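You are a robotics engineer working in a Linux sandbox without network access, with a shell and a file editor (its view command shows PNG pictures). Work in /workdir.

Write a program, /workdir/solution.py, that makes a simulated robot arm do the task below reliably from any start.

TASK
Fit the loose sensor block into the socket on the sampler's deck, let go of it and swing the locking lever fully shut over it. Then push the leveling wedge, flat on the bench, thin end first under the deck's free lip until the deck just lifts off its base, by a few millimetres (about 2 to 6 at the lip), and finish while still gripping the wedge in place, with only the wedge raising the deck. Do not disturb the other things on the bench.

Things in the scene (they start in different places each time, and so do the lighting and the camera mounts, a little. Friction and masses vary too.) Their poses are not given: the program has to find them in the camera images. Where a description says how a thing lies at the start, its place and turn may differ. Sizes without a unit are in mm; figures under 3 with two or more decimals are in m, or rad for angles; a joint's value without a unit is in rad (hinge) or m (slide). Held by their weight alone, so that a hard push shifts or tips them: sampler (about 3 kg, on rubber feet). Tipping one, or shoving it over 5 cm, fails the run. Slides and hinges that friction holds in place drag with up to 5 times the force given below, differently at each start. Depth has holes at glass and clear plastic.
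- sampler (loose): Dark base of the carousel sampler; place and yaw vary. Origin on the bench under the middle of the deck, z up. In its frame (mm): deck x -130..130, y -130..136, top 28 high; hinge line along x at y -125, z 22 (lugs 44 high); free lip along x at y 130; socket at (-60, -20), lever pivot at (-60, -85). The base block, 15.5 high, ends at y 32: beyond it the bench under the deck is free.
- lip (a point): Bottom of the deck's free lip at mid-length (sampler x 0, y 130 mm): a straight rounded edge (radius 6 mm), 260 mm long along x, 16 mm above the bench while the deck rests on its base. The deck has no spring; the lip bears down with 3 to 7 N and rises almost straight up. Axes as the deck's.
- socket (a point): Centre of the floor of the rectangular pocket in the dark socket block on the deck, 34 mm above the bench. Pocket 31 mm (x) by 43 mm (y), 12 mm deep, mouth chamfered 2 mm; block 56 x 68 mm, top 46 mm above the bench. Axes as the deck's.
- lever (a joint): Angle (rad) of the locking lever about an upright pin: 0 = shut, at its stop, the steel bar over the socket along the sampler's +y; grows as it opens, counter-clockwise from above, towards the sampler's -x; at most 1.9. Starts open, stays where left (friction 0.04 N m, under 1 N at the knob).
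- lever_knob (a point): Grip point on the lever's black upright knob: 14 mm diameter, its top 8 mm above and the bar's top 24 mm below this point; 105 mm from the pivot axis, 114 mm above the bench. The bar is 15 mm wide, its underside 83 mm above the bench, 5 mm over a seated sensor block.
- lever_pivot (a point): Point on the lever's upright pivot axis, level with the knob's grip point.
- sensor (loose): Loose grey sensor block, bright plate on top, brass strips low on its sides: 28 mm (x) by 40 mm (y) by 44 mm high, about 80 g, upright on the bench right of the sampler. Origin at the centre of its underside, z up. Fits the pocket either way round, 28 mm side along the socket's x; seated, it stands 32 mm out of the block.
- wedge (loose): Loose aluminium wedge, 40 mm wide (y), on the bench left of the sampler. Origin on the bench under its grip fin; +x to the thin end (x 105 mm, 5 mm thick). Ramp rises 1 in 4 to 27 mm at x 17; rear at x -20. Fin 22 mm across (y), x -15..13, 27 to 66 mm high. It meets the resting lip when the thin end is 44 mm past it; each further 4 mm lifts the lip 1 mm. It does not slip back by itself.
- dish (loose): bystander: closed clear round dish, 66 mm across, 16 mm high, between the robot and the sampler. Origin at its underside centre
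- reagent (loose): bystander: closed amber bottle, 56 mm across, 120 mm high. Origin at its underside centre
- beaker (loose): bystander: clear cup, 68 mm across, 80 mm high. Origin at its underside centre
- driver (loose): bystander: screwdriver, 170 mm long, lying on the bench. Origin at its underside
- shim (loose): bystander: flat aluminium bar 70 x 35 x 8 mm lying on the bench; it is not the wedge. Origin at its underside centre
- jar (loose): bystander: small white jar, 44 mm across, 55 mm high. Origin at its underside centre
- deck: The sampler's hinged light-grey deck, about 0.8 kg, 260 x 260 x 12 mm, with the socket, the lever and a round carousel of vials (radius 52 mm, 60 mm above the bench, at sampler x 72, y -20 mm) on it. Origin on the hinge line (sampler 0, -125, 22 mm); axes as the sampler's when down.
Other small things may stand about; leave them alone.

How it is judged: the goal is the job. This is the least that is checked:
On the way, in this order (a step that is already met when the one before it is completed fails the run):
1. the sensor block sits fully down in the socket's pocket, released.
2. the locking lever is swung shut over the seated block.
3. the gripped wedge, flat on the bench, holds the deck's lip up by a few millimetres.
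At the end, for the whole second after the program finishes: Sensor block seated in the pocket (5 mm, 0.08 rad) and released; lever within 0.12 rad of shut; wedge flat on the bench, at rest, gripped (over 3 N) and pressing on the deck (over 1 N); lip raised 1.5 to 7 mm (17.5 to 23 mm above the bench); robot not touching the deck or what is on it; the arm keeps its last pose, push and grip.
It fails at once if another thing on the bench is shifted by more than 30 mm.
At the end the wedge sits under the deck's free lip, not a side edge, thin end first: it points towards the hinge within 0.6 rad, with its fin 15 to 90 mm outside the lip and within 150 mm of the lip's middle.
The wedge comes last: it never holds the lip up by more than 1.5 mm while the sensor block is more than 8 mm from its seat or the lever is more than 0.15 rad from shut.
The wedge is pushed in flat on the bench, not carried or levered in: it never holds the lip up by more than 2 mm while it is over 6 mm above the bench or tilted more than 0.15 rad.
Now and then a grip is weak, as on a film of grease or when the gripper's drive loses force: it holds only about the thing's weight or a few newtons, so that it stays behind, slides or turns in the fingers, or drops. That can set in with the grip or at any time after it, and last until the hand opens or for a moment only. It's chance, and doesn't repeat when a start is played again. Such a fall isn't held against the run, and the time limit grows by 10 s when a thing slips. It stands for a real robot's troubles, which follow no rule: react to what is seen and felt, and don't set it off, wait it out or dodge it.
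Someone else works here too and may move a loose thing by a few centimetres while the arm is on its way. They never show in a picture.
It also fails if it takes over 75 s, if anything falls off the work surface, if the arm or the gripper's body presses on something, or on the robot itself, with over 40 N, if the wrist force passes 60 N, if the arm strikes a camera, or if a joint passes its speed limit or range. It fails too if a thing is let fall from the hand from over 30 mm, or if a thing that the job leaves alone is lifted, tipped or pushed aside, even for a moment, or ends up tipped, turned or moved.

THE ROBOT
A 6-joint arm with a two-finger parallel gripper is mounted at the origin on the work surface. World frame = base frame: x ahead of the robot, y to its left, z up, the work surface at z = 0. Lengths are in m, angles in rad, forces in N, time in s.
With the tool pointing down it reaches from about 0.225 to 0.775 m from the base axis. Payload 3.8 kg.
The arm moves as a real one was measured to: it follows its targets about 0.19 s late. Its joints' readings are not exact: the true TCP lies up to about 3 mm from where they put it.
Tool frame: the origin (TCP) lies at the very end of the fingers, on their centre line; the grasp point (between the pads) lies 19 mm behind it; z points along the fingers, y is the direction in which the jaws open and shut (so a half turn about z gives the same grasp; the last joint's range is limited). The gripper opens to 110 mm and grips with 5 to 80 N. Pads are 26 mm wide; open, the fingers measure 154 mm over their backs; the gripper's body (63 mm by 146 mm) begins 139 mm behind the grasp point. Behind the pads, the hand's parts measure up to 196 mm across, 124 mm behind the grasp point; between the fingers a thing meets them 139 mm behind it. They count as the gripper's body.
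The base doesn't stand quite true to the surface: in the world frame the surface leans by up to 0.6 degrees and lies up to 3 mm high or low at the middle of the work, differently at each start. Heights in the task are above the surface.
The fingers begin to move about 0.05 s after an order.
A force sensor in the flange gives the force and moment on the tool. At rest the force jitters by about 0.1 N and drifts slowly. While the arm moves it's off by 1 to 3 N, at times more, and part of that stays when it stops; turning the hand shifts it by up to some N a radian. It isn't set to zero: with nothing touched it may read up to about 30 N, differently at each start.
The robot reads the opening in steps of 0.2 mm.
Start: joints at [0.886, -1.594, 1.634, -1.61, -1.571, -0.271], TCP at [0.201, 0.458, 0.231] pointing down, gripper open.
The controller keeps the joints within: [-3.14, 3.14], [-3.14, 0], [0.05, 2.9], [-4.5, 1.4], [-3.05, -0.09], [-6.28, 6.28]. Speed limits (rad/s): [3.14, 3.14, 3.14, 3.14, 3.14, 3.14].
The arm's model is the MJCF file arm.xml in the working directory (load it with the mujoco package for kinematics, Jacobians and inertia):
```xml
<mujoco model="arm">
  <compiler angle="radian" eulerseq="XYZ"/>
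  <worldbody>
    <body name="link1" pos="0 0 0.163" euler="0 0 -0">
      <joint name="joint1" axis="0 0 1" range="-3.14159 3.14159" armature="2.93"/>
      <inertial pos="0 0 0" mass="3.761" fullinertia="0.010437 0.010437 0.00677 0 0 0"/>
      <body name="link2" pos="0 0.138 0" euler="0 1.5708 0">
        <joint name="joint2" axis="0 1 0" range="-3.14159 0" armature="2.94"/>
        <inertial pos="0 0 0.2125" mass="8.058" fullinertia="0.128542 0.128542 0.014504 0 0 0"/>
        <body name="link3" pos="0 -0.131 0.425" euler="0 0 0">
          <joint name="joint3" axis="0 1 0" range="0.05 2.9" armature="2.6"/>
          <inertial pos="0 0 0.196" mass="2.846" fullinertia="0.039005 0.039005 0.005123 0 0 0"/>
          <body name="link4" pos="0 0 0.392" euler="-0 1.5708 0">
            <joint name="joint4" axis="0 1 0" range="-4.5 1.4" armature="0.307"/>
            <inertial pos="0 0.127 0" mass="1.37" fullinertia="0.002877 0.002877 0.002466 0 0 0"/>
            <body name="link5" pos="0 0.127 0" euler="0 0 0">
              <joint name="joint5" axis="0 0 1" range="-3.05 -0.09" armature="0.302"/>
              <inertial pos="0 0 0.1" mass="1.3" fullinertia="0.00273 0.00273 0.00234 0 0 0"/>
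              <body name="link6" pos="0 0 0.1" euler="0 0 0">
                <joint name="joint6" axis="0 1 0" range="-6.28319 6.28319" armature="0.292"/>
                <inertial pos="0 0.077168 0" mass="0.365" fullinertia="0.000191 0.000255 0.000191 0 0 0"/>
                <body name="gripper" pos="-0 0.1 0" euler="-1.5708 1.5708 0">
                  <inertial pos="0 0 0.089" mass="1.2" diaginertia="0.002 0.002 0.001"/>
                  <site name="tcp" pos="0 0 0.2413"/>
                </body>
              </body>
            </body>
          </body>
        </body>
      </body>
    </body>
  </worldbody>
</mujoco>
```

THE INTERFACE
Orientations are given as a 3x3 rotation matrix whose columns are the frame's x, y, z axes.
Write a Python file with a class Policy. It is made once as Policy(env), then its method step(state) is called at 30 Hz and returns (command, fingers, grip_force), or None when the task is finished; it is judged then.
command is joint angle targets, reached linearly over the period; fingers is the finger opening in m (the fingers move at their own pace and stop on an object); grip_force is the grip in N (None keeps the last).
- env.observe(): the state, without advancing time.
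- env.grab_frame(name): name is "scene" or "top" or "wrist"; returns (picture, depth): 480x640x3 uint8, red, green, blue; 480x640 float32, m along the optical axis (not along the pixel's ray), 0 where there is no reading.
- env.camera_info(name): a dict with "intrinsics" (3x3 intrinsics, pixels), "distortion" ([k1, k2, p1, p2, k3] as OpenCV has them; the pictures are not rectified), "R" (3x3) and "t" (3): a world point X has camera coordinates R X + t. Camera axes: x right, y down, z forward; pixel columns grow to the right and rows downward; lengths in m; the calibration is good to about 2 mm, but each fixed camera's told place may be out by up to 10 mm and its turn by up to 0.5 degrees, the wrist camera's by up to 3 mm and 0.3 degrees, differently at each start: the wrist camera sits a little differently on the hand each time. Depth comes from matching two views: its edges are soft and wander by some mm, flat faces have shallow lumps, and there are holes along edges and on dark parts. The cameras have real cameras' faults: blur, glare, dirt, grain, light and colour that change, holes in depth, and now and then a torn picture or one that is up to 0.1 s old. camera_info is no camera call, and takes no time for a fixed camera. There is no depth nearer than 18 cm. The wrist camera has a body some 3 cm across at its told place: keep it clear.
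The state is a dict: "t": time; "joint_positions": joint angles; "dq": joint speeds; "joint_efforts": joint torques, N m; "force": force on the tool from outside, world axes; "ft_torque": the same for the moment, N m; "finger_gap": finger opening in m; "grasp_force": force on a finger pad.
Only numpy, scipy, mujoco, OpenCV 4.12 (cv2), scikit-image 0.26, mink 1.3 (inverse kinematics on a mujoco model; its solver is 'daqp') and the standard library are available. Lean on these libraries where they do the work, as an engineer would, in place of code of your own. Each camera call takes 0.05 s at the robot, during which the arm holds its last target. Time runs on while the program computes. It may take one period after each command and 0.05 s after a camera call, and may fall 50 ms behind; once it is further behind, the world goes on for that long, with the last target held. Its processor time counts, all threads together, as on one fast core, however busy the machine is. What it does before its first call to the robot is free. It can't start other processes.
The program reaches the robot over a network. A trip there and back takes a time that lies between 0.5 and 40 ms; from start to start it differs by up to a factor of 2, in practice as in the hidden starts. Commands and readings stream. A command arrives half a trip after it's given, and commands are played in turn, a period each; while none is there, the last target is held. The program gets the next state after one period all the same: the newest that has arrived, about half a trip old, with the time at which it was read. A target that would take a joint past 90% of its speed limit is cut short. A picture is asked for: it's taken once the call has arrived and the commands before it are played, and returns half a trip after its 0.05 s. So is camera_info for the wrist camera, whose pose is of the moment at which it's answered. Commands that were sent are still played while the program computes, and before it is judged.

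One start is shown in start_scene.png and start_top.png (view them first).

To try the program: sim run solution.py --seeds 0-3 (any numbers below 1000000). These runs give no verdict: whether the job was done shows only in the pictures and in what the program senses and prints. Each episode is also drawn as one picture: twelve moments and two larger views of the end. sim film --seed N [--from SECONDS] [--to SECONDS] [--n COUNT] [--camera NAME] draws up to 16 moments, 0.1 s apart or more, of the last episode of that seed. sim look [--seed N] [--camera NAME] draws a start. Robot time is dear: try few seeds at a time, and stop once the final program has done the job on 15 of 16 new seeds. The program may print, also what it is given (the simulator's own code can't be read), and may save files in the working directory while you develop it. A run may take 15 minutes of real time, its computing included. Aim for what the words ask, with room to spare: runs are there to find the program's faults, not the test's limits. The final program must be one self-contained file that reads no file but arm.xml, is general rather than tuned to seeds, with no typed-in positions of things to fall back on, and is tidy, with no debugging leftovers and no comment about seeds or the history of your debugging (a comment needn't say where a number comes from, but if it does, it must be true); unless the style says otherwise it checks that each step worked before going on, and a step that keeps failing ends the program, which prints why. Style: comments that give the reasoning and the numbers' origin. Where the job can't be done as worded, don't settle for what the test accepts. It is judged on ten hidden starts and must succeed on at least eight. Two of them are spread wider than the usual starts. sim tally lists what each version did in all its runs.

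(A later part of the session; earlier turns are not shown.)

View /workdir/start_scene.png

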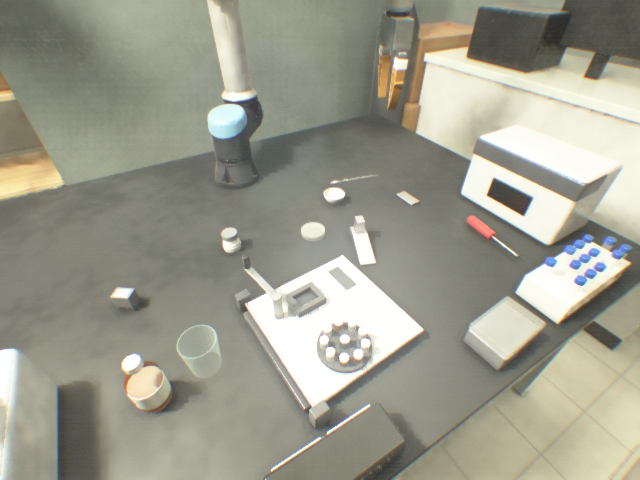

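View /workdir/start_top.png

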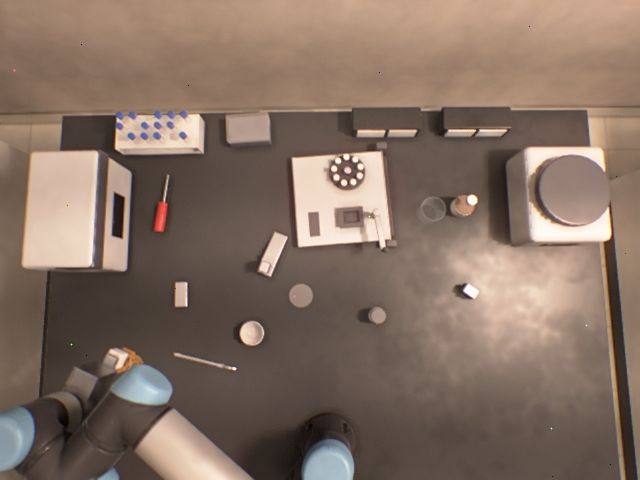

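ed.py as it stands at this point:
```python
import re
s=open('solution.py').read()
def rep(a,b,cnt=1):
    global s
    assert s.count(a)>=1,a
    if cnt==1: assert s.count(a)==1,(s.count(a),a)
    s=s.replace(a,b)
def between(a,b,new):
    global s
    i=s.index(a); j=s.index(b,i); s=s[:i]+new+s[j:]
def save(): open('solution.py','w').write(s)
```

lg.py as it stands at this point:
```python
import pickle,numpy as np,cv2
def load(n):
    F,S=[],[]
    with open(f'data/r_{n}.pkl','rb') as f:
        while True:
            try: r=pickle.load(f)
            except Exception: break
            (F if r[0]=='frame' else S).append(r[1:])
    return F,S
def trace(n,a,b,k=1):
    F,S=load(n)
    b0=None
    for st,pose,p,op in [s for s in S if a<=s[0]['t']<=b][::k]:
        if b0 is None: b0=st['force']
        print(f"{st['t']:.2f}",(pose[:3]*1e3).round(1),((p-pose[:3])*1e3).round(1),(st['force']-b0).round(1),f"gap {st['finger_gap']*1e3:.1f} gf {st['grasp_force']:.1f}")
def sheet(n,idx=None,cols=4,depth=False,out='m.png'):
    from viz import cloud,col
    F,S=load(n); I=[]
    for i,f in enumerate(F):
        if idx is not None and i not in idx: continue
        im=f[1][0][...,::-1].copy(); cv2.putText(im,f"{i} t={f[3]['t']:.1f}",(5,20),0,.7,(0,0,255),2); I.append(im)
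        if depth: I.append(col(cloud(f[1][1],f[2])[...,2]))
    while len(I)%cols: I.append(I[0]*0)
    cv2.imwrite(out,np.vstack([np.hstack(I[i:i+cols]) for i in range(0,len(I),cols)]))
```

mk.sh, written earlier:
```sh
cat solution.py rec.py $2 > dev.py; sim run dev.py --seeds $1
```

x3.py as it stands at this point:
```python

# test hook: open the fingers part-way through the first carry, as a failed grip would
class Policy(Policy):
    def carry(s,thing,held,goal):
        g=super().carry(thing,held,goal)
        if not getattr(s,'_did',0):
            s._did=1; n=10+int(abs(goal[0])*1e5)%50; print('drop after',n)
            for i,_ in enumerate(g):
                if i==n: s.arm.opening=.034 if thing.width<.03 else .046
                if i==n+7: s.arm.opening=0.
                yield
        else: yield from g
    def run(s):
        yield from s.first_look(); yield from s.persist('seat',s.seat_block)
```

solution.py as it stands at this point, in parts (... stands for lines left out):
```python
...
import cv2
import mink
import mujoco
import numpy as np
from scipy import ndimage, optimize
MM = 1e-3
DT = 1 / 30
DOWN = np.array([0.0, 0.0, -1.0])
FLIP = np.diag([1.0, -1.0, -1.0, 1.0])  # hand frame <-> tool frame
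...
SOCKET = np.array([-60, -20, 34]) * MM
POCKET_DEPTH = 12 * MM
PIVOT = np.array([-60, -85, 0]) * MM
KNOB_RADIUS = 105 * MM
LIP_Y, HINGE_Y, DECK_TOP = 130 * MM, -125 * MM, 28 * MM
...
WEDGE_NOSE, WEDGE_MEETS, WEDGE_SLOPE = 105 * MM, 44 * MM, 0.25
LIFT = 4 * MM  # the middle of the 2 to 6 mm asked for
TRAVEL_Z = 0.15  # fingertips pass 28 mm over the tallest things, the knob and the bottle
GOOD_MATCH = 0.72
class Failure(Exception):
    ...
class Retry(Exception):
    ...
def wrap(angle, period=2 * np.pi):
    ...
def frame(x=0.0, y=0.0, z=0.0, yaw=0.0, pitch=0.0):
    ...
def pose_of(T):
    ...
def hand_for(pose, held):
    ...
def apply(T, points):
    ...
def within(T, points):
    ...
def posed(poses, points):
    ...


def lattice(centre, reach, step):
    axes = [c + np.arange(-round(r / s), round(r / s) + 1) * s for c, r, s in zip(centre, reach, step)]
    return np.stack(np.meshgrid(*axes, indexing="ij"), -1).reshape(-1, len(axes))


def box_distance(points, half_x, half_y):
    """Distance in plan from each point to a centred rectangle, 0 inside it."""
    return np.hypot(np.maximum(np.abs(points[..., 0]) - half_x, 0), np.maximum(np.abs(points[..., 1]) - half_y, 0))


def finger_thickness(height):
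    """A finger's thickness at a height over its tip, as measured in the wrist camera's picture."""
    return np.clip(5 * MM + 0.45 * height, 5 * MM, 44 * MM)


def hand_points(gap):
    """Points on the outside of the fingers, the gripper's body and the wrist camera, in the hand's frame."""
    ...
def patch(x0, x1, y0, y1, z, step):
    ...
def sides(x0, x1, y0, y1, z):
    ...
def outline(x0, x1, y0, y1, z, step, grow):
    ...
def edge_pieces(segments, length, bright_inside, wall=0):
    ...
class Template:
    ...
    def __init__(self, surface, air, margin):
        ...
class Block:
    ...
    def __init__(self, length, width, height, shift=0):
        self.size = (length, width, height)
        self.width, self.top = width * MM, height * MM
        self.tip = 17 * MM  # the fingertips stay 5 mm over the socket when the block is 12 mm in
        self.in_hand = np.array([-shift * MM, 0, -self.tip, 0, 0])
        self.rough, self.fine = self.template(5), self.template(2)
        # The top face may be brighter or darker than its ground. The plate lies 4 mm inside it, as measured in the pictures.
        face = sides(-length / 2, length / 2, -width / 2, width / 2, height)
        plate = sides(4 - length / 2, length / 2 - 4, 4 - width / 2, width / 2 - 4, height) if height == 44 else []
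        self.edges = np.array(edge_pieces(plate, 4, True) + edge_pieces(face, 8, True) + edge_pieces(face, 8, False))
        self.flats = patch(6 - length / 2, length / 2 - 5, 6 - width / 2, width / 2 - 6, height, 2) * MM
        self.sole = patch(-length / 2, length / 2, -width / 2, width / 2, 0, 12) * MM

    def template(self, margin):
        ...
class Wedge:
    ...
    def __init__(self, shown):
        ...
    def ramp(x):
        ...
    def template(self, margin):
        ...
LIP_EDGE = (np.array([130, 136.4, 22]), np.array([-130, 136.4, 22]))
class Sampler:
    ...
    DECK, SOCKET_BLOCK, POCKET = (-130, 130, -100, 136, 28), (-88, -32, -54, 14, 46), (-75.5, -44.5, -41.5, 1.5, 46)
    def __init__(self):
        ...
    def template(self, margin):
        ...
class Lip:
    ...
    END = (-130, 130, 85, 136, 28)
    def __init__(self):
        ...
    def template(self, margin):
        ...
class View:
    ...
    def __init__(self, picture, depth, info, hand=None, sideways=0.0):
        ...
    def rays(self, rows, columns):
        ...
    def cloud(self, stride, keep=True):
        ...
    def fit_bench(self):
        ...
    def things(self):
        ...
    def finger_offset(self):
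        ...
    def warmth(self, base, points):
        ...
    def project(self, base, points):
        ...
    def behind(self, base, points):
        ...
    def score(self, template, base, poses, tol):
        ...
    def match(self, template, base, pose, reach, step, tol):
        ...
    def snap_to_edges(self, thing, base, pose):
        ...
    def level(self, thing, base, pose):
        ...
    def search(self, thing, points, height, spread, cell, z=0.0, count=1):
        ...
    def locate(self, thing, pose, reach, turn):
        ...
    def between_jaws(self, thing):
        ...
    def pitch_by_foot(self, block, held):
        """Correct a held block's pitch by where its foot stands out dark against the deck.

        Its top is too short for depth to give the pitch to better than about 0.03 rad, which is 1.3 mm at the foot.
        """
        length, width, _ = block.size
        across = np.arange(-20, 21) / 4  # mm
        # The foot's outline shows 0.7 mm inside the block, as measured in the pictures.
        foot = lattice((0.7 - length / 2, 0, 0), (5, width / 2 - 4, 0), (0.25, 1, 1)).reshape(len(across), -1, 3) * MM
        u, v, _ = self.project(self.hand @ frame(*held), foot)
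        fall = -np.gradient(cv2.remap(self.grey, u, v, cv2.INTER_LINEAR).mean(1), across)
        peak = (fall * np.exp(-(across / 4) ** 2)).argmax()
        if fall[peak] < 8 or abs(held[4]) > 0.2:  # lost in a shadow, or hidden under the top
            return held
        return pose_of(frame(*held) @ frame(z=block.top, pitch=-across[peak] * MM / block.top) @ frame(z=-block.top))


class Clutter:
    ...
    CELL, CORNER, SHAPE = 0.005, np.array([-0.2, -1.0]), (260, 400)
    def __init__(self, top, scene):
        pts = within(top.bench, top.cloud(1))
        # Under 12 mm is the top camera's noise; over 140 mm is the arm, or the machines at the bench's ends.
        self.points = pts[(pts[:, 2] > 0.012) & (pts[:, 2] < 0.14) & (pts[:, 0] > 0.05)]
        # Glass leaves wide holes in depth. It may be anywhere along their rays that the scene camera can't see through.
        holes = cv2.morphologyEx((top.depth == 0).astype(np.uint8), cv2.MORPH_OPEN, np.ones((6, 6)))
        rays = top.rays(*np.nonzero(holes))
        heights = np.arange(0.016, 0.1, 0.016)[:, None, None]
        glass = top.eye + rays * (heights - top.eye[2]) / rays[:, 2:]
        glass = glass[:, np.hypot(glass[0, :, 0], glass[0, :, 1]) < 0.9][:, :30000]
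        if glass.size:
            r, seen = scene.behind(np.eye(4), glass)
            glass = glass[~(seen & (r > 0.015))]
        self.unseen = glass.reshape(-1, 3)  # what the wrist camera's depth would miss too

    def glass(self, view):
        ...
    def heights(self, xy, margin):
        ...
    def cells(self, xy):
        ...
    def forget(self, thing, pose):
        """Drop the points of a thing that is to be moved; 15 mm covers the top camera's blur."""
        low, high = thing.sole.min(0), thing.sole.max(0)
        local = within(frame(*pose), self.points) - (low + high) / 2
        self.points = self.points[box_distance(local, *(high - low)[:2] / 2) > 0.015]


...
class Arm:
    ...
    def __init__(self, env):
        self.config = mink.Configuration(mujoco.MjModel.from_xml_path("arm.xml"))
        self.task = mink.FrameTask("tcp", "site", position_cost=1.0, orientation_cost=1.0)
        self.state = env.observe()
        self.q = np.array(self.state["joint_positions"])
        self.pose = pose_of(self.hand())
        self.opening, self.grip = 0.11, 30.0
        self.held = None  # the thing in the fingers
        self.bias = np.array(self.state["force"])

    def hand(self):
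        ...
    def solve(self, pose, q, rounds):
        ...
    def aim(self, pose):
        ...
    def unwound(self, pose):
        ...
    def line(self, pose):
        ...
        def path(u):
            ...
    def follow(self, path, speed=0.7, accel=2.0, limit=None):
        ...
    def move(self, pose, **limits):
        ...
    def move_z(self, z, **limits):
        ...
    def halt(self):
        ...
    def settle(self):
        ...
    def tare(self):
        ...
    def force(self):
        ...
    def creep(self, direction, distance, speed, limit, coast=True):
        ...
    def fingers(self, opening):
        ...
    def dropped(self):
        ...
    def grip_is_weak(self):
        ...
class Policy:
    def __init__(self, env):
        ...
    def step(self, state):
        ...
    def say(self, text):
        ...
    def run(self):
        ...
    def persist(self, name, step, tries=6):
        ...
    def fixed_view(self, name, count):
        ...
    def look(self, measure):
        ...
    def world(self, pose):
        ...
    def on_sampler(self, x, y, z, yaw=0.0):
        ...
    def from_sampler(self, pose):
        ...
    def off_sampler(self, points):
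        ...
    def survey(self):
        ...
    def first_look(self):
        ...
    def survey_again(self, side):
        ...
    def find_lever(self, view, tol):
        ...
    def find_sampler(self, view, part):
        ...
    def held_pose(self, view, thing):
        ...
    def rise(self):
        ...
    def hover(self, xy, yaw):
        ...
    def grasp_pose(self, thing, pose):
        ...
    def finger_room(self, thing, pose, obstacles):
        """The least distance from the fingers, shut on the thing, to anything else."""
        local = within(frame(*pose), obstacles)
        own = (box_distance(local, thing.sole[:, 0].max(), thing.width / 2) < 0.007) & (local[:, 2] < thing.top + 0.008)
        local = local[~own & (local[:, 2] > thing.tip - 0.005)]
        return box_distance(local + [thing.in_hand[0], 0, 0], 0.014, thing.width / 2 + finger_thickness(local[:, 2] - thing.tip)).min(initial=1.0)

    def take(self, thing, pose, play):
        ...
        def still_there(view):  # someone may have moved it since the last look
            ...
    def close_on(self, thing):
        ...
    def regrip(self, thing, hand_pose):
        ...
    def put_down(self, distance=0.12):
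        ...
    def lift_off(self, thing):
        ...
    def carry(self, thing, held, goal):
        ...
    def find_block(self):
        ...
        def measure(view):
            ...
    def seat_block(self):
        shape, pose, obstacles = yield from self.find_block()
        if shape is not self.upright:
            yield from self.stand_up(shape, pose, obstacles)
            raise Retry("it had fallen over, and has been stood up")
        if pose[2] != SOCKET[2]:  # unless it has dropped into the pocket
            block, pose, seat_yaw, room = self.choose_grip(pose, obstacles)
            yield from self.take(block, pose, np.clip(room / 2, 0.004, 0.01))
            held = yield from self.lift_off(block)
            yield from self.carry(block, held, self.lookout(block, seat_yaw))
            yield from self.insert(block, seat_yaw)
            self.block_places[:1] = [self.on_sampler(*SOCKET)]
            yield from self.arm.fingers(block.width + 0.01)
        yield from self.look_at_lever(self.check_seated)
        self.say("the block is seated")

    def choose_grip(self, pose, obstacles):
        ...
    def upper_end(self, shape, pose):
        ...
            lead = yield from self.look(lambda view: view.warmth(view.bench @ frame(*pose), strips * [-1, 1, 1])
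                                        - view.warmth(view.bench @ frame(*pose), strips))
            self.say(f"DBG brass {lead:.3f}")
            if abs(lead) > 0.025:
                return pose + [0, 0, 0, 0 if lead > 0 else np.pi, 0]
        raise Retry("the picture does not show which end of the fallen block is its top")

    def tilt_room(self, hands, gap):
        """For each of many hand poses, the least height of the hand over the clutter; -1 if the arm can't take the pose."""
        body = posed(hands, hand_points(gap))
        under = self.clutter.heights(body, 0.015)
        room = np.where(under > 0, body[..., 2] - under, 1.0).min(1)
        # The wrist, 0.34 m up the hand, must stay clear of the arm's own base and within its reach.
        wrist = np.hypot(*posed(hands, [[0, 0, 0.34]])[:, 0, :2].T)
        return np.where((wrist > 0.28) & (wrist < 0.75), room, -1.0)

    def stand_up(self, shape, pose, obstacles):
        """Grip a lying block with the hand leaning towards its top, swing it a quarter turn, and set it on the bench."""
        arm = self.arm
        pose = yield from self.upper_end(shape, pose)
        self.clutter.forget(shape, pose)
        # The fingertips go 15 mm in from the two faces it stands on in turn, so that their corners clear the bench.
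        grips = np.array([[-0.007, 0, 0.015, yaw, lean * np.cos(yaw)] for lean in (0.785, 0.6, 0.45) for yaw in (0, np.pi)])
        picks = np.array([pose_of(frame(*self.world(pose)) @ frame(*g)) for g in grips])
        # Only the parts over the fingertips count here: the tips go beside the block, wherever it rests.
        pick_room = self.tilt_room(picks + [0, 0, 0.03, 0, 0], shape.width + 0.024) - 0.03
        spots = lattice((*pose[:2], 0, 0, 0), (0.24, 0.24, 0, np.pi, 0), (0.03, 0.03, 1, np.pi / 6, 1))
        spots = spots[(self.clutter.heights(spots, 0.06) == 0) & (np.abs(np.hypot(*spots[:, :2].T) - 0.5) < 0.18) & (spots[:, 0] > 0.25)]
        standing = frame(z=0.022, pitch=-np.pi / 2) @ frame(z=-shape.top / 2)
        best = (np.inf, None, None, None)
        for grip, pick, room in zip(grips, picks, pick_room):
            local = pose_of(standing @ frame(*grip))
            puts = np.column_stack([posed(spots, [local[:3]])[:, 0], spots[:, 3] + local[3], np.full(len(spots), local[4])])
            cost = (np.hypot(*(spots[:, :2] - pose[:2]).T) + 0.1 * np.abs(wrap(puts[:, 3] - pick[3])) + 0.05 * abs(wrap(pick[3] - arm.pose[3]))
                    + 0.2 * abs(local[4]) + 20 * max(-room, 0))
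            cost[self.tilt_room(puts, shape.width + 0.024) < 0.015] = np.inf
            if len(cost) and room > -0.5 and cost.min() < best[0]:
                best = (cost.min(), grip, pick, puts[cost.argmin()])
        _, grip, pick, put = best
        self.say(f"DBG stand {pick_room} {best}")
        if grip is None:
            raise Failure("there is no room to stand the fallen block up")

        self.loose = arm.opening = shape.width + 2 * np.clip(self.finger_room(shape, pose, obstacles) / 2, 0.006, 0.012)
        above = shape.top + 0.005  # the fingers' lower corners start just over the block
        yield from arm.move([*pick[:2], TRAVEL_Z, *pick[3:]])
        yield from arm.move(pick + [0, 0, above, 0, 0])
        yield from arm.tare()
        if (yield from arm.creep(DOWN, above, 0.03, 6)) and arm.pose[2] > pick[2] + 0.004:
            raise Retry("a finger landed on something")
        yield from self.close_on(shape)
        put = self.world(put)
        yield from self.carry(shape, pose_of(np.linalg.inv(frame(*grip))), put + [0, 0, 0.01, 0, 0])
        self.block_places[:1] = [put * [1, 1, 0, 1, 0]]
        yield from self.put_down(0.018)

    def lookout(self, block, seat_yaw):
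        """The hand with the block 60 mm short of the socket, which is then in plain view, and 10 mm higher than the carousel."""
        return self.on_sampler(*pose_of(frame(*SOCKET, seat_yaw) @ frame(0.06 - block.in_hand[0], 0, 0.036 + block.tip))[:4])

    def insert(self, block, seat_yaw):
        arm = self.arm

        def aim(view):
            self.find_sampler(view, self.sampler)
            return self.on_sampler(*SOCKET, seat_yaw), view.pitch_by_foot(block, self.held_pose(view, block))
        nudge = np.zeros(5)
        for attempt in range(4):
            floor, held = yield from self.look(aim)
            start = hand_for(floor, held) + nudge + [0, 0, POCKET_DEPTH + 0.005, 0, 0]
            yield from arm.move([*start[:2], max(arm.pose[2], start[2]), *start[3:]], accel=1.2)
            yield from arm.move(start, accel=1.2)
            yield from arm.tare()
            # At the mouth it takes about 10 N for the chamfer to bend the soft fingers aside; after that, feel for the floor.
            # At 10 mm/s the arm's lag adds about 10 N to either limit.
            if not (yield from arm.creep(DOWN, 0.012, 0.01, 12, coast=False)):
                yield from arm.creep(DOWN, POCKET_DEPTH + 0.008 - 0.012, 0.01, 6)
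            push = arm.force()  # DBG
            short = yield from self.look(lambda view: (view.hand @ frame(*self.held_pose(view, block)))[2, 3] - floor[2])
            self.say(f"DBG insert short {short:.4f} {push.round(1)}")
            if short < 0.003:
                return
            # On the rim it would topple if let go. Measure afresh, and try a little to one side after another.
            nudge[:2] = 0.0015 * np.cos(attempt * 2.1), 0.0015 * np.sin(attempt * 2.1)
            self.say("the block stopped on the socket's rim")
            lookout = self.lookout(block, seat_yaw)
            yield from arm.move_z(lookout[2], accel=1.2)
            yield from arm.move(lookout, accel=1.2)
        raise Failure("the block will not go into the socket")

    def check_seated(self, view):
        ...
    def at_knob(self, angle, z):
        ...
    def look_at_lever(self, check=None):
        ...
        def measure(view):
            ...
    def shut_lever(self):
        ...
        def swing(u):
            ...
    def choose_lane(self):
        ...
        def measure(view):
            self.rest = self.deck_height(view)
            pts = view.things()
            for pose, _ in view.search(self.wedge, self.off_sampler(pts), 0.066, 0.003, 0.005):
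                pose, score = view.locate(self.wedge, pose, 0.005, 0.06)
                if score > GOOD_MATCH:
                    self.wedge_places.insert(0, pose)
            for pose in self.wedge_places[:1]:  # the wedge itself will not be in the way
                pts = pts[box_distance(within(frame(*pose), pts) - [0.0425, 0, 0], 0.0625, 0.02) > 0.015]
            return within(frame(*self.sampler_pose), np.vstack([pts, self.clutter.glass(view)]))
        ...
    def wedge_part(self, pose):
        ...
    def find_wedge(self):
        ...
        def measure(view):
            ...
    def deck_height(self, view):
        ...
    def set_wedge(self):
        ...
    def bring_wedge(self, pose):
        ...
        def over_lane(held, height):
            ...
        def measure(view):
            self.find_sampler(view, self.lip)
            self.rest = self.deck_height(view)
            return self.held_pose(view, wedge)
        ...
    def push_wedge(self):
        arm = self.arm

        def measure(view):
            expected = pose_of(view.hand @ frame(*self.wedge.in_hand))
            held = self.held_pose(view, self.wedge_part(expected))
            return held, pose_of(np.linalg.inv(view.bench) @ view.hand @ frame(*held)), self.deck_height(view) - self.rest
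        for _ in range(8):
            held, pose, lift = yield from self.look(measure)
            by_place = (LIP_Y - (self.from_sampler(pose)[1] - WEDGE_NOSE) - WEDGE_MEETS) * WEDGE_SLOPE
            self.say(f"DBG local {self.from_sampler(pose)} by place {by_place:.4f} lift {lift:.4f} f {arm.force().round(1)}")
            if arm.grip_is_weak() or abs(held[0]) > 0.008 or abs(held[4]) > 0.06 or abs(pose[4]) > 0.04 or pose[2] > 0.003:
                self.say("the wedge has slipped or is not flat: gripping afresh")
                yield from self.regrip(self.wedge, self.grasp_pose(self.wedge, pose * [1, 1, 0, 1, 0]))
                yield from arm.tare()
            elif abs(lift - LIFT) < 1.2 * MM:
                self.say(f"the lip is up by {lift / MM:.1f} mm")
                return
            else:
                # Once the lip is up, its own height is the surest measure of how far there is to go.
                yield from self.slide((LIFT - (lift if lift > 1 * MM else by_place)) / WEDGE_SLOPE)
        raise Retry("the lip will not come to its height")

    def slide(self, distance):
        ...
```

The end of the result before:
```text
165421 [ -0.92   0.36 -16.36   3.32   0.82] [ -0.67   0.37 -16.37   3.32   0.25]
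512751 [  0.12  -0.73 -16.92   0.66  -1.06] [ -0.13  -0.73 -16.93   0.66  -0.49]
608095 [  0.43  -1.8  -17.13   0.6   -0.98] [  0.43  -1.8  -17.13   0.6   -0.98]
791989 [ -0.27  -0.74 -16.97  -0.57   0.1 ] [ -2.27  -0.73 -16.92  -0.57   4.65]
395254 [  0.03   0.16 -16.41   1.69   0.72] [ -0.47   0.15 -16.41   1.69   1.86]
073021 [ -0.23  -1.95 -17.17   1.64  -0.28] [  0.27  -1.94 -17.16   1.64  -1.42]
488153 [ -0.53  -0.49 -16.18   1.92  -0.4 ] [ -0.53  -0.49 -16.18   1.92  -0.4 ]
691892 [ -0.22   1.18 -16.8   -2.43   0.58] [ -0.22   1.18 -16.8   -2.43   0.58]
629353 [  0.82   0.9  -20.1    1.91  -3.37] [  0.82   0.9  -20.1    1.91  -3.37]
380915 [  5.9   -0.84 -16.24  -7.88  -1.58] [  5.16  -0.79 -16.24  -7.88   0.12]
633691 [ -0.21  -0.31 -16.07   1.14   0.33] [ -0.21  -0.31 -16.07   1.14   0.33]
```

```bash
cd /workdir; cat > e7.py <<'E'
from ed import *
rep("""        return pose_of(frame(*held) @ frame(z=block.top, pitch=-across[peak] * MM / block.top) @ frame(z=-block.top))
""","""        # A shadow can fool the outline, and lumps the depth; so they vote, along with "it hangs as it stood".
        pitch = np.median([held[4], held[4] - across[peak] * MM / block.top, 0.0])
        return pose_of(frame(*held) @ frame(z=block.top, pitch=pitch - held[4]) @ frame(z=-block.top))
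""")
rep("self.tip = 17 * MM  # the fingertips","self.tip = min(17, height - 18) * MM  # at 17, the fingertips")
rep("""            yield from self.stand_up(shape, pose, obstacles)
            raise Retry("it had fallen over, and has been stood up")
""","""            pose = yield from self.upper_end(shape, pose)
            yield from self.stand_up(shape, pose, obstacles)
            raise Retry("it had fallen over; looking at it again")
""")
between("    def tilt_room(self","    def lookout(self",'''    def tilt_room(self, poses, grip, gap):
        """The hand's poses for a thing at each of `poses`, and its least height over the clutter (-1 out of reach)."""
        hands = np.column_stack([posed(poses, [grip[:3]])[:, 0], poses[:, 3] + grip[3], np.full(len(poses), grip[4])])
        body = posed(hands, hand_points(gap)[hand_points(gap)[:, 2] > 0.03])  # finger_room looks after the tips
        under = self.clutter.heights(body, 0.01)
        room = np.where(under > 0, body[..., 2] - under, 1.0).min(1)
        # The wrist, 0.34 m up the hand, must stay clear of the arm's own base and within its reach.
        wrist = np.hypot(*posed(hands, [[0, 0, 0.34]])[:, 0, :2].T)
        return hands, np.where((wrist > 0.28) & (wrist < 0.75), room, -1.0)

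    def stand_up(self, shape, pose, obstacles):
        """Grip a lying block with the hand leaning towards its top, swing it a quarter turn, and set it on the bench."""
        arm, gap = self.arm, shape.width + 0.024
        self.clutter.forget(shape, pose)
        play = np.clip(self.finger_room(shape, pose, obstacles) / 2, 0.006, 0.012)
        spots = lattice((*pose[:2], 0, 0, 0), (0.24, 0.24, 0, np.pi, 0), (0.03, 0.03, 1, np.pi / 6, 1))
        spots = spots[(self.clutter.heights(spots, 0.06) == 0) & (np.abs(np.hypot(*spots[:, :2].T) - 0.5) < 0.18) & (spots[:, 0] > 0.25)]
        distance = np.hypot(*(spots[:, :2] - pose[:2]).T)
        # The hand's poses on the lying block. Its tips go 15 mm in from the two faces that the block
        # rests on in turn, so that their corners clear the bench.
        grips = [np.array([-0.007, 0, 0.015, yaw, lean * np.cos(yaw)]) for lean in (np.pi / 4, 0.6, 0.45) for yaw in (0, np.pi)]
        quarter_turn = frame(z=0.022, pitch=-np.pi / 2) @ frame(z=-shape.top / 2)
        plans = []
        for grip in grips:
            (pick,), (room,) = self.tilt_room(pose[None], grip, gap)
            puts, rooms = self.tilt_room(spots, pose_of(quarter_turn @ frame(*grip)), gap)
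            # Short ways and small turns are quicker; an even lean keeps the hand's body highest.
            cost = distance + 0.1 * np.abs(wrap(puts[:, 3] - pick[3])) + 0.05 * abs(wrap(pick[3] - arm.pose[3])) - 0.2 * abs(grip[4])
            if room > 0 and (rooms > 0.02).any():
                best = np.where(rooms > 0.02, cost, np.inf).argmin()
                plans.append((cost[best], grip, self.world(pick), puts[best]))
        self.say(f"DBG stand {len(plans)}")

        if plans:
            _, grip, pick, put = min(plans, key=lambda plan: plan[0])
            held = pose_of(np.linalg.inv(frame(*grip)))
            self.loose = arm.opening = shape.width + 2 * play
            above = shape.top + 0.005  # the fingers' lower corners start just over the block
            yield from arm.move([*pick[:2], TRAVEL_Z, *pick[3:]])
            yield from arm.move(pick + [0, 0, above, 0, 0])
            yield from arm.tare()
            if (yield from arm.creep(DOWN, above, 0.03, 6)) and arm.pose[2] > pick[2] + 0.004:
                raise Retry("a finger landed on something")
            yield from self.close_on(shape)
        else:  # no room to lean the hand here: move the block, as it lies, to where there is
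            _, rooms = self.tilt_room(spots, grips[0], gap)
            if not (rooms > 0.02).any():
                raise Failure("there is no room to stand the fallen block up")
            spot = spots[np.where(rooms > 0.02, distance + 0.1 * np.abs(wrap(spots[:, 3] - pose[3])), np.inf).argmin()]
            half_turn = [0, 0, 0, np.pi * (np.cos(pose[3] - arm.pose[3]) < 0), 0]
            yield from self.take(shape, pose + half_turn, play)
            held, put = shape.in_hand, hand_for(spot + half_turn, shape.in_hand)
        yield from self.carry(shape, held, self.world(put) + [0, 0, 0.01, 0, 0])
        self.block_places[:1] = [put]
        yield from self.put_down(0.018)

''')
save()
E
python e7.py; cat > x4.py <<'E'

# test hooks: crosswise grip only; the wedge is dropped once in its carry
class Policy(Policy):
    def __init__(s,env):
        super().__init__(env); s.grips=s.grips[3:]
    def carry(s,thing,held,goal):
        g=super().carry(thing,held,goal)
        if isinstance(thing,Wedge) and not getattr(s,'_did',0):
            s._did=1; n=10+int(abs(goal[0])*1e5)%40; print('drop after',n)
            for i,_ in enumerate(g):
                if i==n: s.arm.opening=.028
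                if i==n+7: s.arm.opening=0.
                yield
        else: yield from g
E
sh mk.sh 21-21 x3.py; sh mk.sh 23-25 x4.py | grep -v "DBG \(close\|lever\|top\|grip\)"
```

```text
seed 21: ran (40.28 s, 0.51 s of it while the program computed)
  peaks (forces smoothed over 0.04 s; joint_speed as a share of its limit): {'wrist_N': 11.77, 'joint_speed': 0.69}
  printed:
    log data/r_723172.pkl
      0.0 s  DBG top [ 0.685  -0.1169  0.      6.1301  0.    ] lever 1.65 wedge [0.4274 0.422  0.     6.1984 0.    ] block [ 0.5758 -0.335   0.      0.8959  0.    ]
      3.0 s  DBG block [ 0.5693 -0.3463  0.      1.1103  0.    ] [(0.94, 44), (0.74, 44), (0.68, 28)]
      3.0 s  DBG room [0.0171 0.0171 0.0171 0.0552 0.0612 0.0492]
      6.0 s  DBG close [ 0.5691 -0.3467  0.     -5.1673  0.    ] 0.89
      7.9 s  DBG grip 0.0260 30.0
      8.6 s  DBG held [-0.0009 -0.0003 -0.0162  0.0176  0.0133] 0.77 gf 30.0
    drop after 44
      8.6 s  DBG carry at 0.126
     10.2 s  DBG weak True 17.1 of 30.0 z 0.126
     10.5 s  seat: it slipped out of the fingers
     12.7 s  DBG block [ 0.6157 -0.0227  0.028   0.0282  0.    ] [(0.91, 40), (0.74, 28), (0.67, 44)]
     14.2 s  DBG brass -0.132
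     14.2 s  DBG stand 6
     18.5 s  DBG grip 0.0263 30.0
     18.5 s  DBG carry at 0.072
     18.6 s  DBG weak False 30.0 of 30.0 z 0.043
     23.8 s  seat: it had fallen over; looking at it again
     25.9 s  DBG block [ 0.4979 -0.0219  0.      3.1602  0.    ] [(0.9, 44), (0.74, 28), (0.62, 28)]
     25.9 s  DBG room [0.0466 0.0378 0.0554 0.0333 0.0343 0.0331]
     27.4 s  DBG close [ 0.4972 -0.0221  0.     -3.1103  0.    ] 0.89
     29.5 s  DBG grip 0.0260 30.0
     30.2 s  DBG held [ 0.0002 -0.0004 -0.0161  0.0127 -0.0061] 0.76 gf 30.0
     30.2 s  DBG carry at 0.088
     32.7 s  DBG sampler [ 0.679  -0.1209  0.      6.135   0.    ] 0.81
     32.7 s  DBG held [-0.0001 -0.0009 -0.0164  0.0076 -0.0062] 0.76 gf 30.0
     36.0 s  DBG held [-0.     -0.0011 -0.0162  0.0144 -0.0033] 0.78 gf 30.0
     36.0 s  DBG insert short 0.0012 [-1.   0.9  7.7]
     38.9 s  DBG sampler [ 0.6777 -0.1158  0.      6.138   0.    ] 0.82
     38.9 s  DBG lever 1.775 0.89
     38.9 s  DBG seated [ 0.0018 -0.0017  0.0003] 0.91
     38.9 s  the block is seated
seed 21 drawn, picture: /workdir/pics/film_31_21.png
1 run
seed 23: ran (47.76 s, 0.24 s of it while the program computed)
  peaks (forces smoothed over 0.04 s; joint_speed as a share of its limit): {'wrist_N': 11.71, 'joint_speed': 0.71}; upsets: ['sensor was moved 27 mm at 2.1 s']
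  printed:
    log data/r_227534.pkl
      3.1 s  DBG block [ 0.5808 -0.3112  0.      0.9732  0.    ] [(0.89, 44), (0.62, 28), (0.62, 28)]
      3.1 s  DBG room [0.    0.002 0.   ]
      9.0 s  DBG held [ 0.0082 -0.     -0.0168 -0.0268 -0.0503] 0.76 gf 30.0
      9.0 s  DBG carry at 0.130
     11.7 s  DBG sampler [ 0.6128 -0.0564  0.      6.1476  0.    ] 0.85
     11.7 s  DBG held [ 0.0105 -0.0004 -0.0167  0.0129 -0.0068] 0.79 gf 30.0
     15.0 s  DBG held [ 0.0098 -0.0005 -0.0167  0.0201 -0.007 ] 0.80 gf 30.0
     15.0 s  DBG insert short 0.0008 [-1.7  0.7  7.9]
     19.0 s  DBG sampler [ 0.6089 -0.0532  0.      6.1473  0.    ] 0.86
     19.0 s  DBG seated [ 0.002  -0.0006  0.0001] 0.93
     19.0 s  the block is seated
     25.3 s  DBG sampler [ 0.6121 -0.0535  0.      6.1505  0.    ] 0.74
     25.3 s  the lever is shut
     26.7 s  DBG lane 0.00 room 0.158 reach 0.674 rest 0.0001
     28.4 s  DBG wedge [0.5599 0.2541 0.     5.9848 0.    ] 0.88
     32.6 s  DBG held [ 0.0001 -0.0002 -0.0351  3.1257  0.0036] 0.77 gf 40.0
    drop after 26
     32.6 s  DBG carry at 0.073
     33.6 s  DBG weak True 19.2 of 40.0 z 0.072
     33.9 s  wedge the deck: it slipped out of the fingers
     35.3 s  DBG wedge [0.6028 0.232  0.     5.327  0.    ] 0.91
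     38.9 s  DBG weak False 40.0 of 40.0 z 0.039
     39.6 s  DBG held [-0.0003 -0.0006 -0.0349  3.1352  0.0035] 0.77 gf 40.0
     39.6 s  DBG carry at 0.072
     41.3 s  DBG sampler [ 0.6153 -0.0556  0.      6.1438  0.    ] 0.85
     41.3 s  DBG held [ 0.0005 -0.0008 -0.0352  3.1403  0.0018] 0.76 gf 40.0
     43.0 s  DBG held [ 0.0011 -0.0009 -0.0351  3.1399  0.003 ] 0.80 gf 40.0
     43.0 s  DBG local [ 0.0002  0.2536  0.0001 -1.5713 -0.0003] by place -0.0157 lift 0.0000 f [-0.8 -0.9  5.4]
     46.4 s  DBG held [ 0.0003 -0.0007 -0.035  -3.1253  0.0114] 0.79 gf 40.0
     46.4 s  DBG local [ 0.0001  0.1751  0.0001 -1.5527  0.0103] by place 0.0040 lift 0.0035 f [1.  4.9 4.3]
     46.4 s  the lip is up by 3.5 mm
     46.4 s  done
seed 24: ran (45.66 s, 0.19 s of it while the program computed)
  peaks (forces smoothed over 0.04 s; joint_speed as a share of its limit): {'wrist_N': 12.71, 'joint_speed': 0.71}; upsets: ['sensor was moved 35 mm at 1.9 s']
  printed:
    log data/r_648131.pkl
      2.6 s  DBG block [ 0.3885 -0.2403  0.      4.4348  0.    ] [(0.98, 44), (0.64, 28), (0.62, 28)]
      2.6 s  DBG room [0. 0. 0.]
      7.2 s  DBG held [-0.0008 -0.0007 -0.016  -0.0225  0.0202] 0.80 gf 30.0
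      7.2 s  DBG carry at 0.156
      8.1 s  DBG weak True 22.2 of 30.0 z 0.128
     12.1 s  DBG sampler [ 0.6426 -0.0966  0.      0.0217  0.    ] 0.86
     12.1 s  DBG held [-0.0009 -0.0003 -0.0164  0.003   0.0118] 0.83 gf 10.5
     15.8 s  DBG held [-0.0007 -0.0003 -0.012  -0.0001 -0.0049] 0.82 gf 10.5
     15.8 s  DBG insert short 0.0017 [-0.2  0.1  2.8]
     19.9 s  DBG sampler [ 0.6447 -0.0924  0.      0.0251  0.    ] 0.84
     19.9 s  DBG seated [-0.0003 -0.0002  0.0009] 0.91
     19.9 s  the block is seated
     26.5 s  DBG sampler [ 0.6462 -0.0927  0.      0.0189  0.    ] 0.74
     26.5 s  the lever is shut
     28.0 s  DBG lane 0.00 room 0.086 reach 0.661 rest 0.0005
     29.4 s  DBG wedge [0.4063 0.2983 0.     5.7587 0.    ] 0.95
     33.1 s  DBG weak False 40.0 of 40.0 z 0.034
     33.2 s  DBG weak True 26.3 of 40.0 z 0.034
     33.4 s  DBG weak False 80.0 of 80.0 z 0.039
     33.8 s  DBG held [ 0.0002 -0.0019 -0.0379  3.1374  0.0093] 0.76 gf 80.0
    drop after 49
     33.8 s  DBG carry at 0.089
     35.6 s  DBG weak True 0.0 of 80.0 z 0.089
     35.9 s  wedge the deck: it slipped out of the fingers
     37.2 s  DBG wedge [0.6318 0.1656 0.     4.8171 0.    ] 0.90
     40.6 s  DBG weak False 40.0 of 40.0 z 0.034
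     40.6 s  DBG held [-0.0004 -0.0007 -0.0345 -3.1402  0.0145] 0.79 gf 40.0
     40.6 s  DBG local [-0.0096  0.2582  0.0003 -1.4853  0.0053] by place -0.0168 lift -0.0001 f [-0.6 -0.3  0.3]
     43.5 s  DBG held [ 0.0004  0.0001 -0.0343 -3.1017  0.0198] 0.77 gf 40.0
     43.5 s  DBG local [-0.0103  0.1765  0.0004 -1.4465  0.0117] by place 0.0036 lift 0.0025 f [-0.4  3.1  0.6]
     44.3 s  DBG held [ 0.0002  0.0002 -0.0343 -3.0986  0.0246] 0.76 gf 40.0
     44.3 s  DBG local [-0.0104  0.1701  0.0004 -1.4434  0.0166] by place 0.0052 lift 0.0041 f [0.4 3.2 1.5]
     44.3 s  the lip is up by 4.1 mm
     44.3 s  done
seed 25: ran (46.75 s, 0.23 s of it while the program computed)
  peaks (forces smoothed over 0.04 s; joint_speed as a share of its limit): {'wrist_N': 11.81, 'joint_speed': 0.71}
  printed:
    log data/r_344405.pkl
      3.4 s  DBG block [ 0.3927 -0.4277  0.      1.8715  0.    ] [(0.87, 44), (0.76, 40), (0.65, 28)]
      3.4 s  DBG room [0.1258 0.1227 0.129 ]
      7.6 s  DBG held [-0.0002 -0.0004 -0.017   0.0076  0.0051] 0.83 gf 30.0
      7.6 s  DBG carry at 0.125
     11.1 s  DBG sampler [ 0.5858 -0.1347  0.     -0.035   0.    ] 0.83
     11.1 s  DBG held [ 0.0002 -0.0007 -0.0172  0.0109  0.0121] 0.81 gf 30.0
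     14.5 s  DBG held [-0.0001 -0.0006 -0.0169  0.002   0.0233] 0.82 gf 30.0
     14.5 s  DBG insert short 0.0003 [-0.2  1.9  7.6]
     18.4 s  DBG sampler [ 0.582  -0.1311  0.     -0.0386  0.    ] 0.85
     18.4 s  DBG seated [ 0.0011 -0.0004 -0.0002] 0.90
     18.4 s  the block is seated
     24.9 s  DBG sampler [ 0.5863 -0.1317  0.     -0.0355  0.    ] 0.72
     24.9 s  the lever is shut
     26.3 s  DBG lane 0.00 room 0.133 reach 0.607 rest 0.0000
     28.1 s  DBG wedge [0.5001 0.1944 0.     6.1415 0.    ] 0.94
     32.1 s  DBG held [ 0.0002 -0.     -0.0354  3.1379  0.0064] 0.79 gf 40.0
    drop after 11
     32.1 s  DBG carry at 0.084
     32.6 s  DBG weak True 19.6 of 40.0 z 0.070
     32.9 s  wedge the deck: it slipped out of the fingers
     34.3 s  DBG wedge [0.4961 0.1919 0.     6.1979 0.    ] 0.92
     37.7 s  DBG weak False 40.0 of 40.0 z 0.037
     38.3 s  DBG held [-0.0001 -0.0001 -0.0354  3.1401  0.0059] 0.79 gf 40.0
     38.3 s  DBG carry at 0.084
     40.8 s  DBG sampler [ 0.5889 -0.1326  0.     -0.0339  0.    ] 0.82
     40.8 s  DBG held [-0.0009 -0.0005 -0.0358 -3.1404  0.0068] 0.79 gf 40.0
     42.5 s  DBG held [-0.0001 -0.0006 -0.0357  3.1411  0.0004] 0.81 gf 40.0
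     42.5 s  DBG local [ 0.0001  0.2539 -0.0002 -1.5725 -0.0038] by place -0.0157 lift 0.0000 f [-0.3 -0.3  7.8]
     45.4 s  DBG held [-0.0013  0.0003 -0.0356 -3.1205  0.0052] 0.78 gf 40.0
     45.4 s  DBG local [-0.0009  0.1744 -0.0002 -1.5507  0.0016] by place 0.0041 lift 0.0036 f [0.7 3.5 3. ]
     45.4 s  the lip is up by 3.6 mm
     45.4 s  done
seed 23 drawn, picture: /workdir/pics/film_34_23.png
seed 24 drawn, picture: /workdir/pics/film_34_24.png
seed 25 drawn, picture: /workdir/pics/film_34_25.png
3 run
```

```bash
cd /workdir; cat > e8.py <<'E'
from ed import *
between("def box_distance","def finger_thickness",'''def box_distance(points, half_x, half_y):
    """Distance in plan from each point to a centred rectangle, negative inside it."""
    x, y = np.abs(points[..., 0]) - half_x, np.abs(points[..., 1]) - half_y
    return np.hypot(x.clip(0), y.clip(0)) + np.minimum(np.maximum(x, y), 0)


''')
import ed,re
ed.s,n=re.subn(r"(box_distance\([^\n]*?\)) == 0",r"\1 < 0",ed.s); print(n)
rep("The least distance from the fingers, shut on the thing, to anything else.","The least distance from the fingers, shut on the thing, to anything else; negative if they overlap.")
between("            push = arm.force()  # DBG","        raise Failure(\"the block will not",'''
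            def depth(view):
                held = self.held_pose(view, block)
                return floor[2] + POCKET_DEPTH - (view.hand @ frame(*held))[2, 3], held
            inside, held = yield from self.look(depth)
            self.say(f"DBG insert inside {inside:.4f}")
            if inside > 0.005:  # well past the chamfer: the pocket holds it upright, and it drops any way that is left
                return
            # On the rim it would topple if let go. Measure afresh, and try a little to one side after another.
            self.say("the block stopped on the socket's rim")
            nudge[:2] = 0.0015 * np.cos(attempt * 2.1), 0.0015 * np.sin(attempt * 2.1)
            lookout = self.lookout(block, seat_yaw)
            yield from arm.move_z(lookout[2], accel=1.2)
            yield from arm.move(lookout, accel=1.2)
            if arm.grip_is_weak() or held[2] > 0.003 - block.tip:
                self.block_places[:1] = [lookout]
                raise Retry("it has ridden up in a weak grip")  # so it is set down on the deck and gripped afresh
''')
rep("""            self.rest = self.deck_height(view)
            pts = view.things()""","""            self.find_sampler(view, self.lip)
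            self.rest = self.deck_height(view)
            pts = view.things()""")
rep("""        for _ in range(8):
            held, pose, lift""","""        flat = False  # until it has been let go on the bench, only the camera can say
        for _ in range(8):
            held, pose, lift""")
rep("if arm.grip_is_weak() or abs(held[0]) > 0.008 or abs(held[4]) > 0.06 or abs(pose[4]) > 0.04 or pose[2] > 0.003:",
"""slipped = arm.grip_is_weak() or abs(held[0]) > 0.008 or abs(held[4]) > 0.06
            if slipped or pose[2] > (3 * MM if flat else 1.2 * MM):""")
rep("""pose * [1, 1, 0, 1, 0]))
                yield from arm.tare()
""","""pose * [1, 1, 0, 1, 0]))
                yield from arm.tare()
                flat = True
""")
rep("""        self.points = pts[(pts[:, 2] > 0.012)""","""        self.points = pts[(pts[:, 2] > 0.012)""")
rep('orientation_cost=1.0)','orientation_cost=1.0, lm_damping=1.0)')
save()
E
python e8.py; grep -n "box_distance" solution.py; cat > x5.py <<'E'

# test hooks: block dropped early, first stand-up denied; wedge taken again from under the deck
class Policy(Policy):
    def carry(s,thing,held,goal):
        g=super().carry(thing,held,goal)
        if not getattr(s,'_did',0):
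            s._did=1
            for i,_ in enumerate(g):
                if i==24: s.arm.opening=.034 if thing.width<.03 else .046
                if i==31: s.arm.opening=0.
                yield
        else: yield from g
    def tilt_room(s,poses,grip,gap):
        h,r=super().tilt_room(poses,grip,gap)
        if len(poses)==1:
            s._n=getattr(s,'_n',0)+1
            if s._n<=6: r=r*0-1
        return h,r
E
cat > x6.py <<'E'

# test hooks: first insertion aimed 5 mm off; wedge taken again from under the deck
class Policy(Policy):
    def find_sampler(s,view,part):
        super().find_sampler(view,part)
        if not getattr(s,'_d',0): s._d=1; s.sampler_pose[0]+=.005
    def run(s):
        yield from super().run()
        yield from s.regrip(s.wedge,s.arm.pose.copy())
        yield from s.arm.fingers(.04); s.wedge_places=[pose_of(s.arm.hand()@frame(*s.wedge.in_hand))]
        pose=yield from s.find_wedge(); pose=yield from s.take(s.wedge_part(pose),pose,.01)
        yield from s.bring_wedge(pose); yield from s.push_wedge()
E
sh mk.sh 26-26 x5.py | grep -v "DBG \(close\|lever\|top\|grip\|held\)"; sh mk.sh 27-27 x6.py | grep -v "DBG \(lever\|top\|grip\|held\)"
python -c "
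from lg import *
from solution import *
F=load('227534')[0]; v=View(*F[0][1],F[0][2]); p=within(v.bench,v.cloud(1))
for m in ((p[:,1]>.56)&(p[:,0]>.5)&(p[:,0]<.7),(p[:,1]<-.55)&(p[:,0]>.55)&(p[:,0]<.7)): print(np.percentile(p[m,2],[50,90,99]))
q=p[(p[:,2]>.1)&(p[:,0]>.45)&(p[:,1]>.3)&(p[:,0]<.75)]; print(np.percentile(q[:,1],1),np.percentile(q[:,0],1))
q=p[(p[:,2]>.13)&(p[:,0]>.4)&(p[:,1]<-.3)&(p[:,0]<.8)]; print(np.percentile(q[:,1],99),np.percentile(q[:,0],1))"
```

```text
4
89:def box_distance(points, half_x, half_y):
490:        self.points = self.points[box_distance(local, *(high - low)[:2] / 2) > 0.015]
717:        return points[(box_distance(local, 0.135, 0.14) > 0) & (box_distance(local - [0, HINGE_Y, 0], 0.165, 0.018) > 0)]
788:        own = (box_distance(local, thing.sole[:, 0].max(), thing.width / 2) < 0.007) & (local[:, 2] < thing.top + 0.008)
790:        return box_distance(local + [thing.in_hand[0], 0, 0], 0.014, thing.width / 2 + finger_thickness(local[:, 2] - thing.tip)).min(initial=1.0)
886:            on_bench, on_deck = self.off_sampler(near), near[box_distance(local, 0.13, 0.136) < 0]
887:            on_socket = near[box_distance(local - SOCKET, 0.028, 0.034) < 0]
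1124:                pts = pts[box_distance(within(frame(*pose), pts) - [0.0425, 0, 0], 0.0625, 0.02) > 0.015]
1129:        room = np.array([box_distance(local - [x, 0.21, 0], 0.02, 0.065).min(initial=1.0) for x in lanes])
1138:        return self.wedge_rear if box_distance(nose, 0.13, 0.136) < 0 else self.wedge
1167:        strip = local[(box_distance(local - [0, y, 0], 0.11, 0.01) < 0) & (np.abs(local[:, 2] - DECK_TOP) < 0.015), 2]
1186:        while box_distance(apply(frame(*self.from_sampler(pose)), nose - [back, 0, 0]), 0.13, 0.136).min() < 0.008:
seed 26: ran (50.21 s, 0.28 s of it while the program computed)
  peaks (forces smoothed over 0.04 s; joint_speed as a share of its limit): {'wrist_N': 10.35, 'joint_speed': 0.7}
  printed:
    log data/r_369139.pkl
      2.9 s  DBG block [ 0.5687 -0.2755  0.      4.2225  0.    ] [(0.91, 44), (0.62, 44), (0.62, 28)]
      2.9 s  DBG room [0.0219 0.026  0.0182 0.0495 0.0435 0.0555]
      8.6 s  DBG carry at 0.122
      9.6 s  DBG weak True 17.3 of 30.0 z 0.119
      9.8 s  seat the block: it slipped out of the fingers
     12.3 s  DBG block [ 0.5759 -0.265   0.      0.9839  0.    ] [(0.92, 44), (0.66, 44), (0.66, 40)]
     12.3 s  DBG room [0.0159 0.0212 0.0146 0.0459 0.0399 0.0519]
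     17.4 s  DBG weak False 30.0 of 30.0 z 0.015
     18.1 s  DBG carry at 0.122
     21.2 s  DBG sampler [0.6245 0.0584 0.     0.1108 0.    ] 0.80
     24.4 s  DBG insert inside 0.0107
     27.2 s  DBG sampler [0.6191 0.0575 0.     0.1019 0.    ] 0.84
     27.2 s  DBG seated [ 0.002  -0.0009  0.0001] 0.95
     27.2 s  the block is seated
     34.5 s  DBG sampler [0.6243 0.0598 0.     0.0968 0.    ] 0.75
     34.5 s  the lever is shut
     35.9 s  DBG sampler [0.6277 0.0576 0.     0.1007 0.    ] 0.92
     35.9 s  DBG lane 0.00 room 0.086 reach 0.676 rest 0.0003
     37.4 s  DBG wedge [0.4874 0.3217 0.     5.9821 0.    ] 0.95
     41.5 s  DBG carry at 0.081
     43.8 s  DBG sampler [0.6268 0.0568 0.     0.0993 0.    ] 0.84
     45.4 s  DBG local [ 0.0002  0.2535  0.0002 -1.5707 -0.0002] by place -0.0156 lift 0.0000 f [-0.7 -0.5  5.5]
     48.8 s  DBG local [ 0.0005  0.1752  0.0002 -1.5849  0.0111] by place 0.0040 lift 0.0038 f [-0.7  4.4  4.7]
     48.8 s  the lip is up by 3.8 mm
     48.8 s  done
seed 26 drawn, picture: /workdir/pics/film_35_26.png
1 run
seed 27: ran (65.73 s, 0.23 s of it while the program computed)
  peaks (forces smoothed over 0.04 s; joint_speed as a share of its limit): {'wrist_N': 15.98, 'joint_speed': 0.69}; upsets: ['sensor was moved 32 mm at 2.0 s']
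  printed:
    log data/r_360621.pkl
      3.0 s  DBG block [ 0.5973 -0.2575  0.      4.2336  0.    ] [(0.95, 44), (0.7, 28), (0.65, 28)]
      3.0 s  DBG room [0.0283 0.0283 0.0292 0.0617 0.0632 0.0557]
      6.0 s  DBG close [ 0.5973 -0.2575  0.     -5.2264  0.    ] 0.89
      8.8 s  DBG carry at 0.123
     11.6 s  DBG sampler [ 0.6853 -0.0284  0.      6.2362  0.    ] 0.79
     14.1 s  DBG insert inside -0.0012
     14.1 s  the block stopped on the socket's rim
     15.5 s  DBG sampler [ 0.6853 -0.0278  0.      6.2387  0.    ] 0.81
     18.0 s  DBG insert inside -0.0010
     18.0 s  the block stopped on the socket's rim
     19.4 s  DBG sampler [ 0.6849 -0.0273  0.      6.2448  0.    ] 0.79
     22.0 s  DBG insert inside -0.0007
     22.0 s  the block stopped on the socket's rim
     23.4 s  DBG sampler [ 0.6852 -0.0273  0.      6.2434  0.    ] 0.80
     26.6 s  DBG insert inside 0.0111
     29.6 s  DBG sampler [ 0.6833 -0.027   0.      6.2313  0.    ] 0.82
     29.6 s  DBG seated [-0.0002 -0.0008  0.    ] 0.93
     29.6 s  the block is seated
     36.1 s  DBG sampler [ 0.6852 -0.0271  0.      6.2342  0.    ] 0.75
     36.1 s  the lever is shut
     37.5 s  DBG sampler [ 0.6891 -0.0293  0.      6.2268  0.    ] 0.86
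     37.5 s  DBG lane -0.01 room 0.121 reach 0.728 rest 0.0003
     38.9 s  DBG wedge [0.5252 0.2326 0.     5.5686 0.    ] 0.97
     40.3 s  DBG close [0.5247 0.2323 0.     5.561  0.    ] 0.92
     43.1 s  DBG carry at 0.082
     45.3 s  DBG sampler [ 0.6886 -0.0297  0.      6.2274  0.    ] 0.85
     46.9 s  DBG local [-0.0099  0.2547  0.0003 -1.5726 -0.0049] by place -0.0159 lift -0.0001 f [-0.7 -0.4  5. ]
     49.8 s  DBG local [-0.0101  0.1756  0.0002 -1.5706  0.0025] by place 0.0039 lift 0.0038 f [0.1 3.  1.3]
     49.8 s  the lip is up by 3.8 mm
     49.8 s  done
     52.3 s  DBG wedge [0.689  0.1461 0.     4.6481 0.    ] 0.77
     53.6 s  DBG close [0.6882 0.1448 0.     4.6612 0.    ] 0.92
     58.6 s  DBG carry at 0.075
     59.9 s  DBG sampler [ 0.6888 -0.0294  0.      6.2286  0.    ] 0.95
     61.5 s  DBG local [-0.0099  0.2545  0.0003 -1.5674 -0.0046] by place -0.0159 lift -0.0000 f [-0.7 -0.6  4.2]
     64.4 s  DBG local [-0.0092  0.1755  0.0003 -1.5651  0.0078] by place 0.0039 lift 0.0038 f [0.4 3.4 1. ]
     64.4 s  the lip is up by 3.8 mm
seed 27 drawn, picture: /workdir/pics/film_36_27.png
1 run
[0.1988 0.2021 0.2034]
[0.1681 0.1721 0.1736]
0.559027756755533 0.47591228180293443
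-0.5440940389455314 0.532077612450541
```

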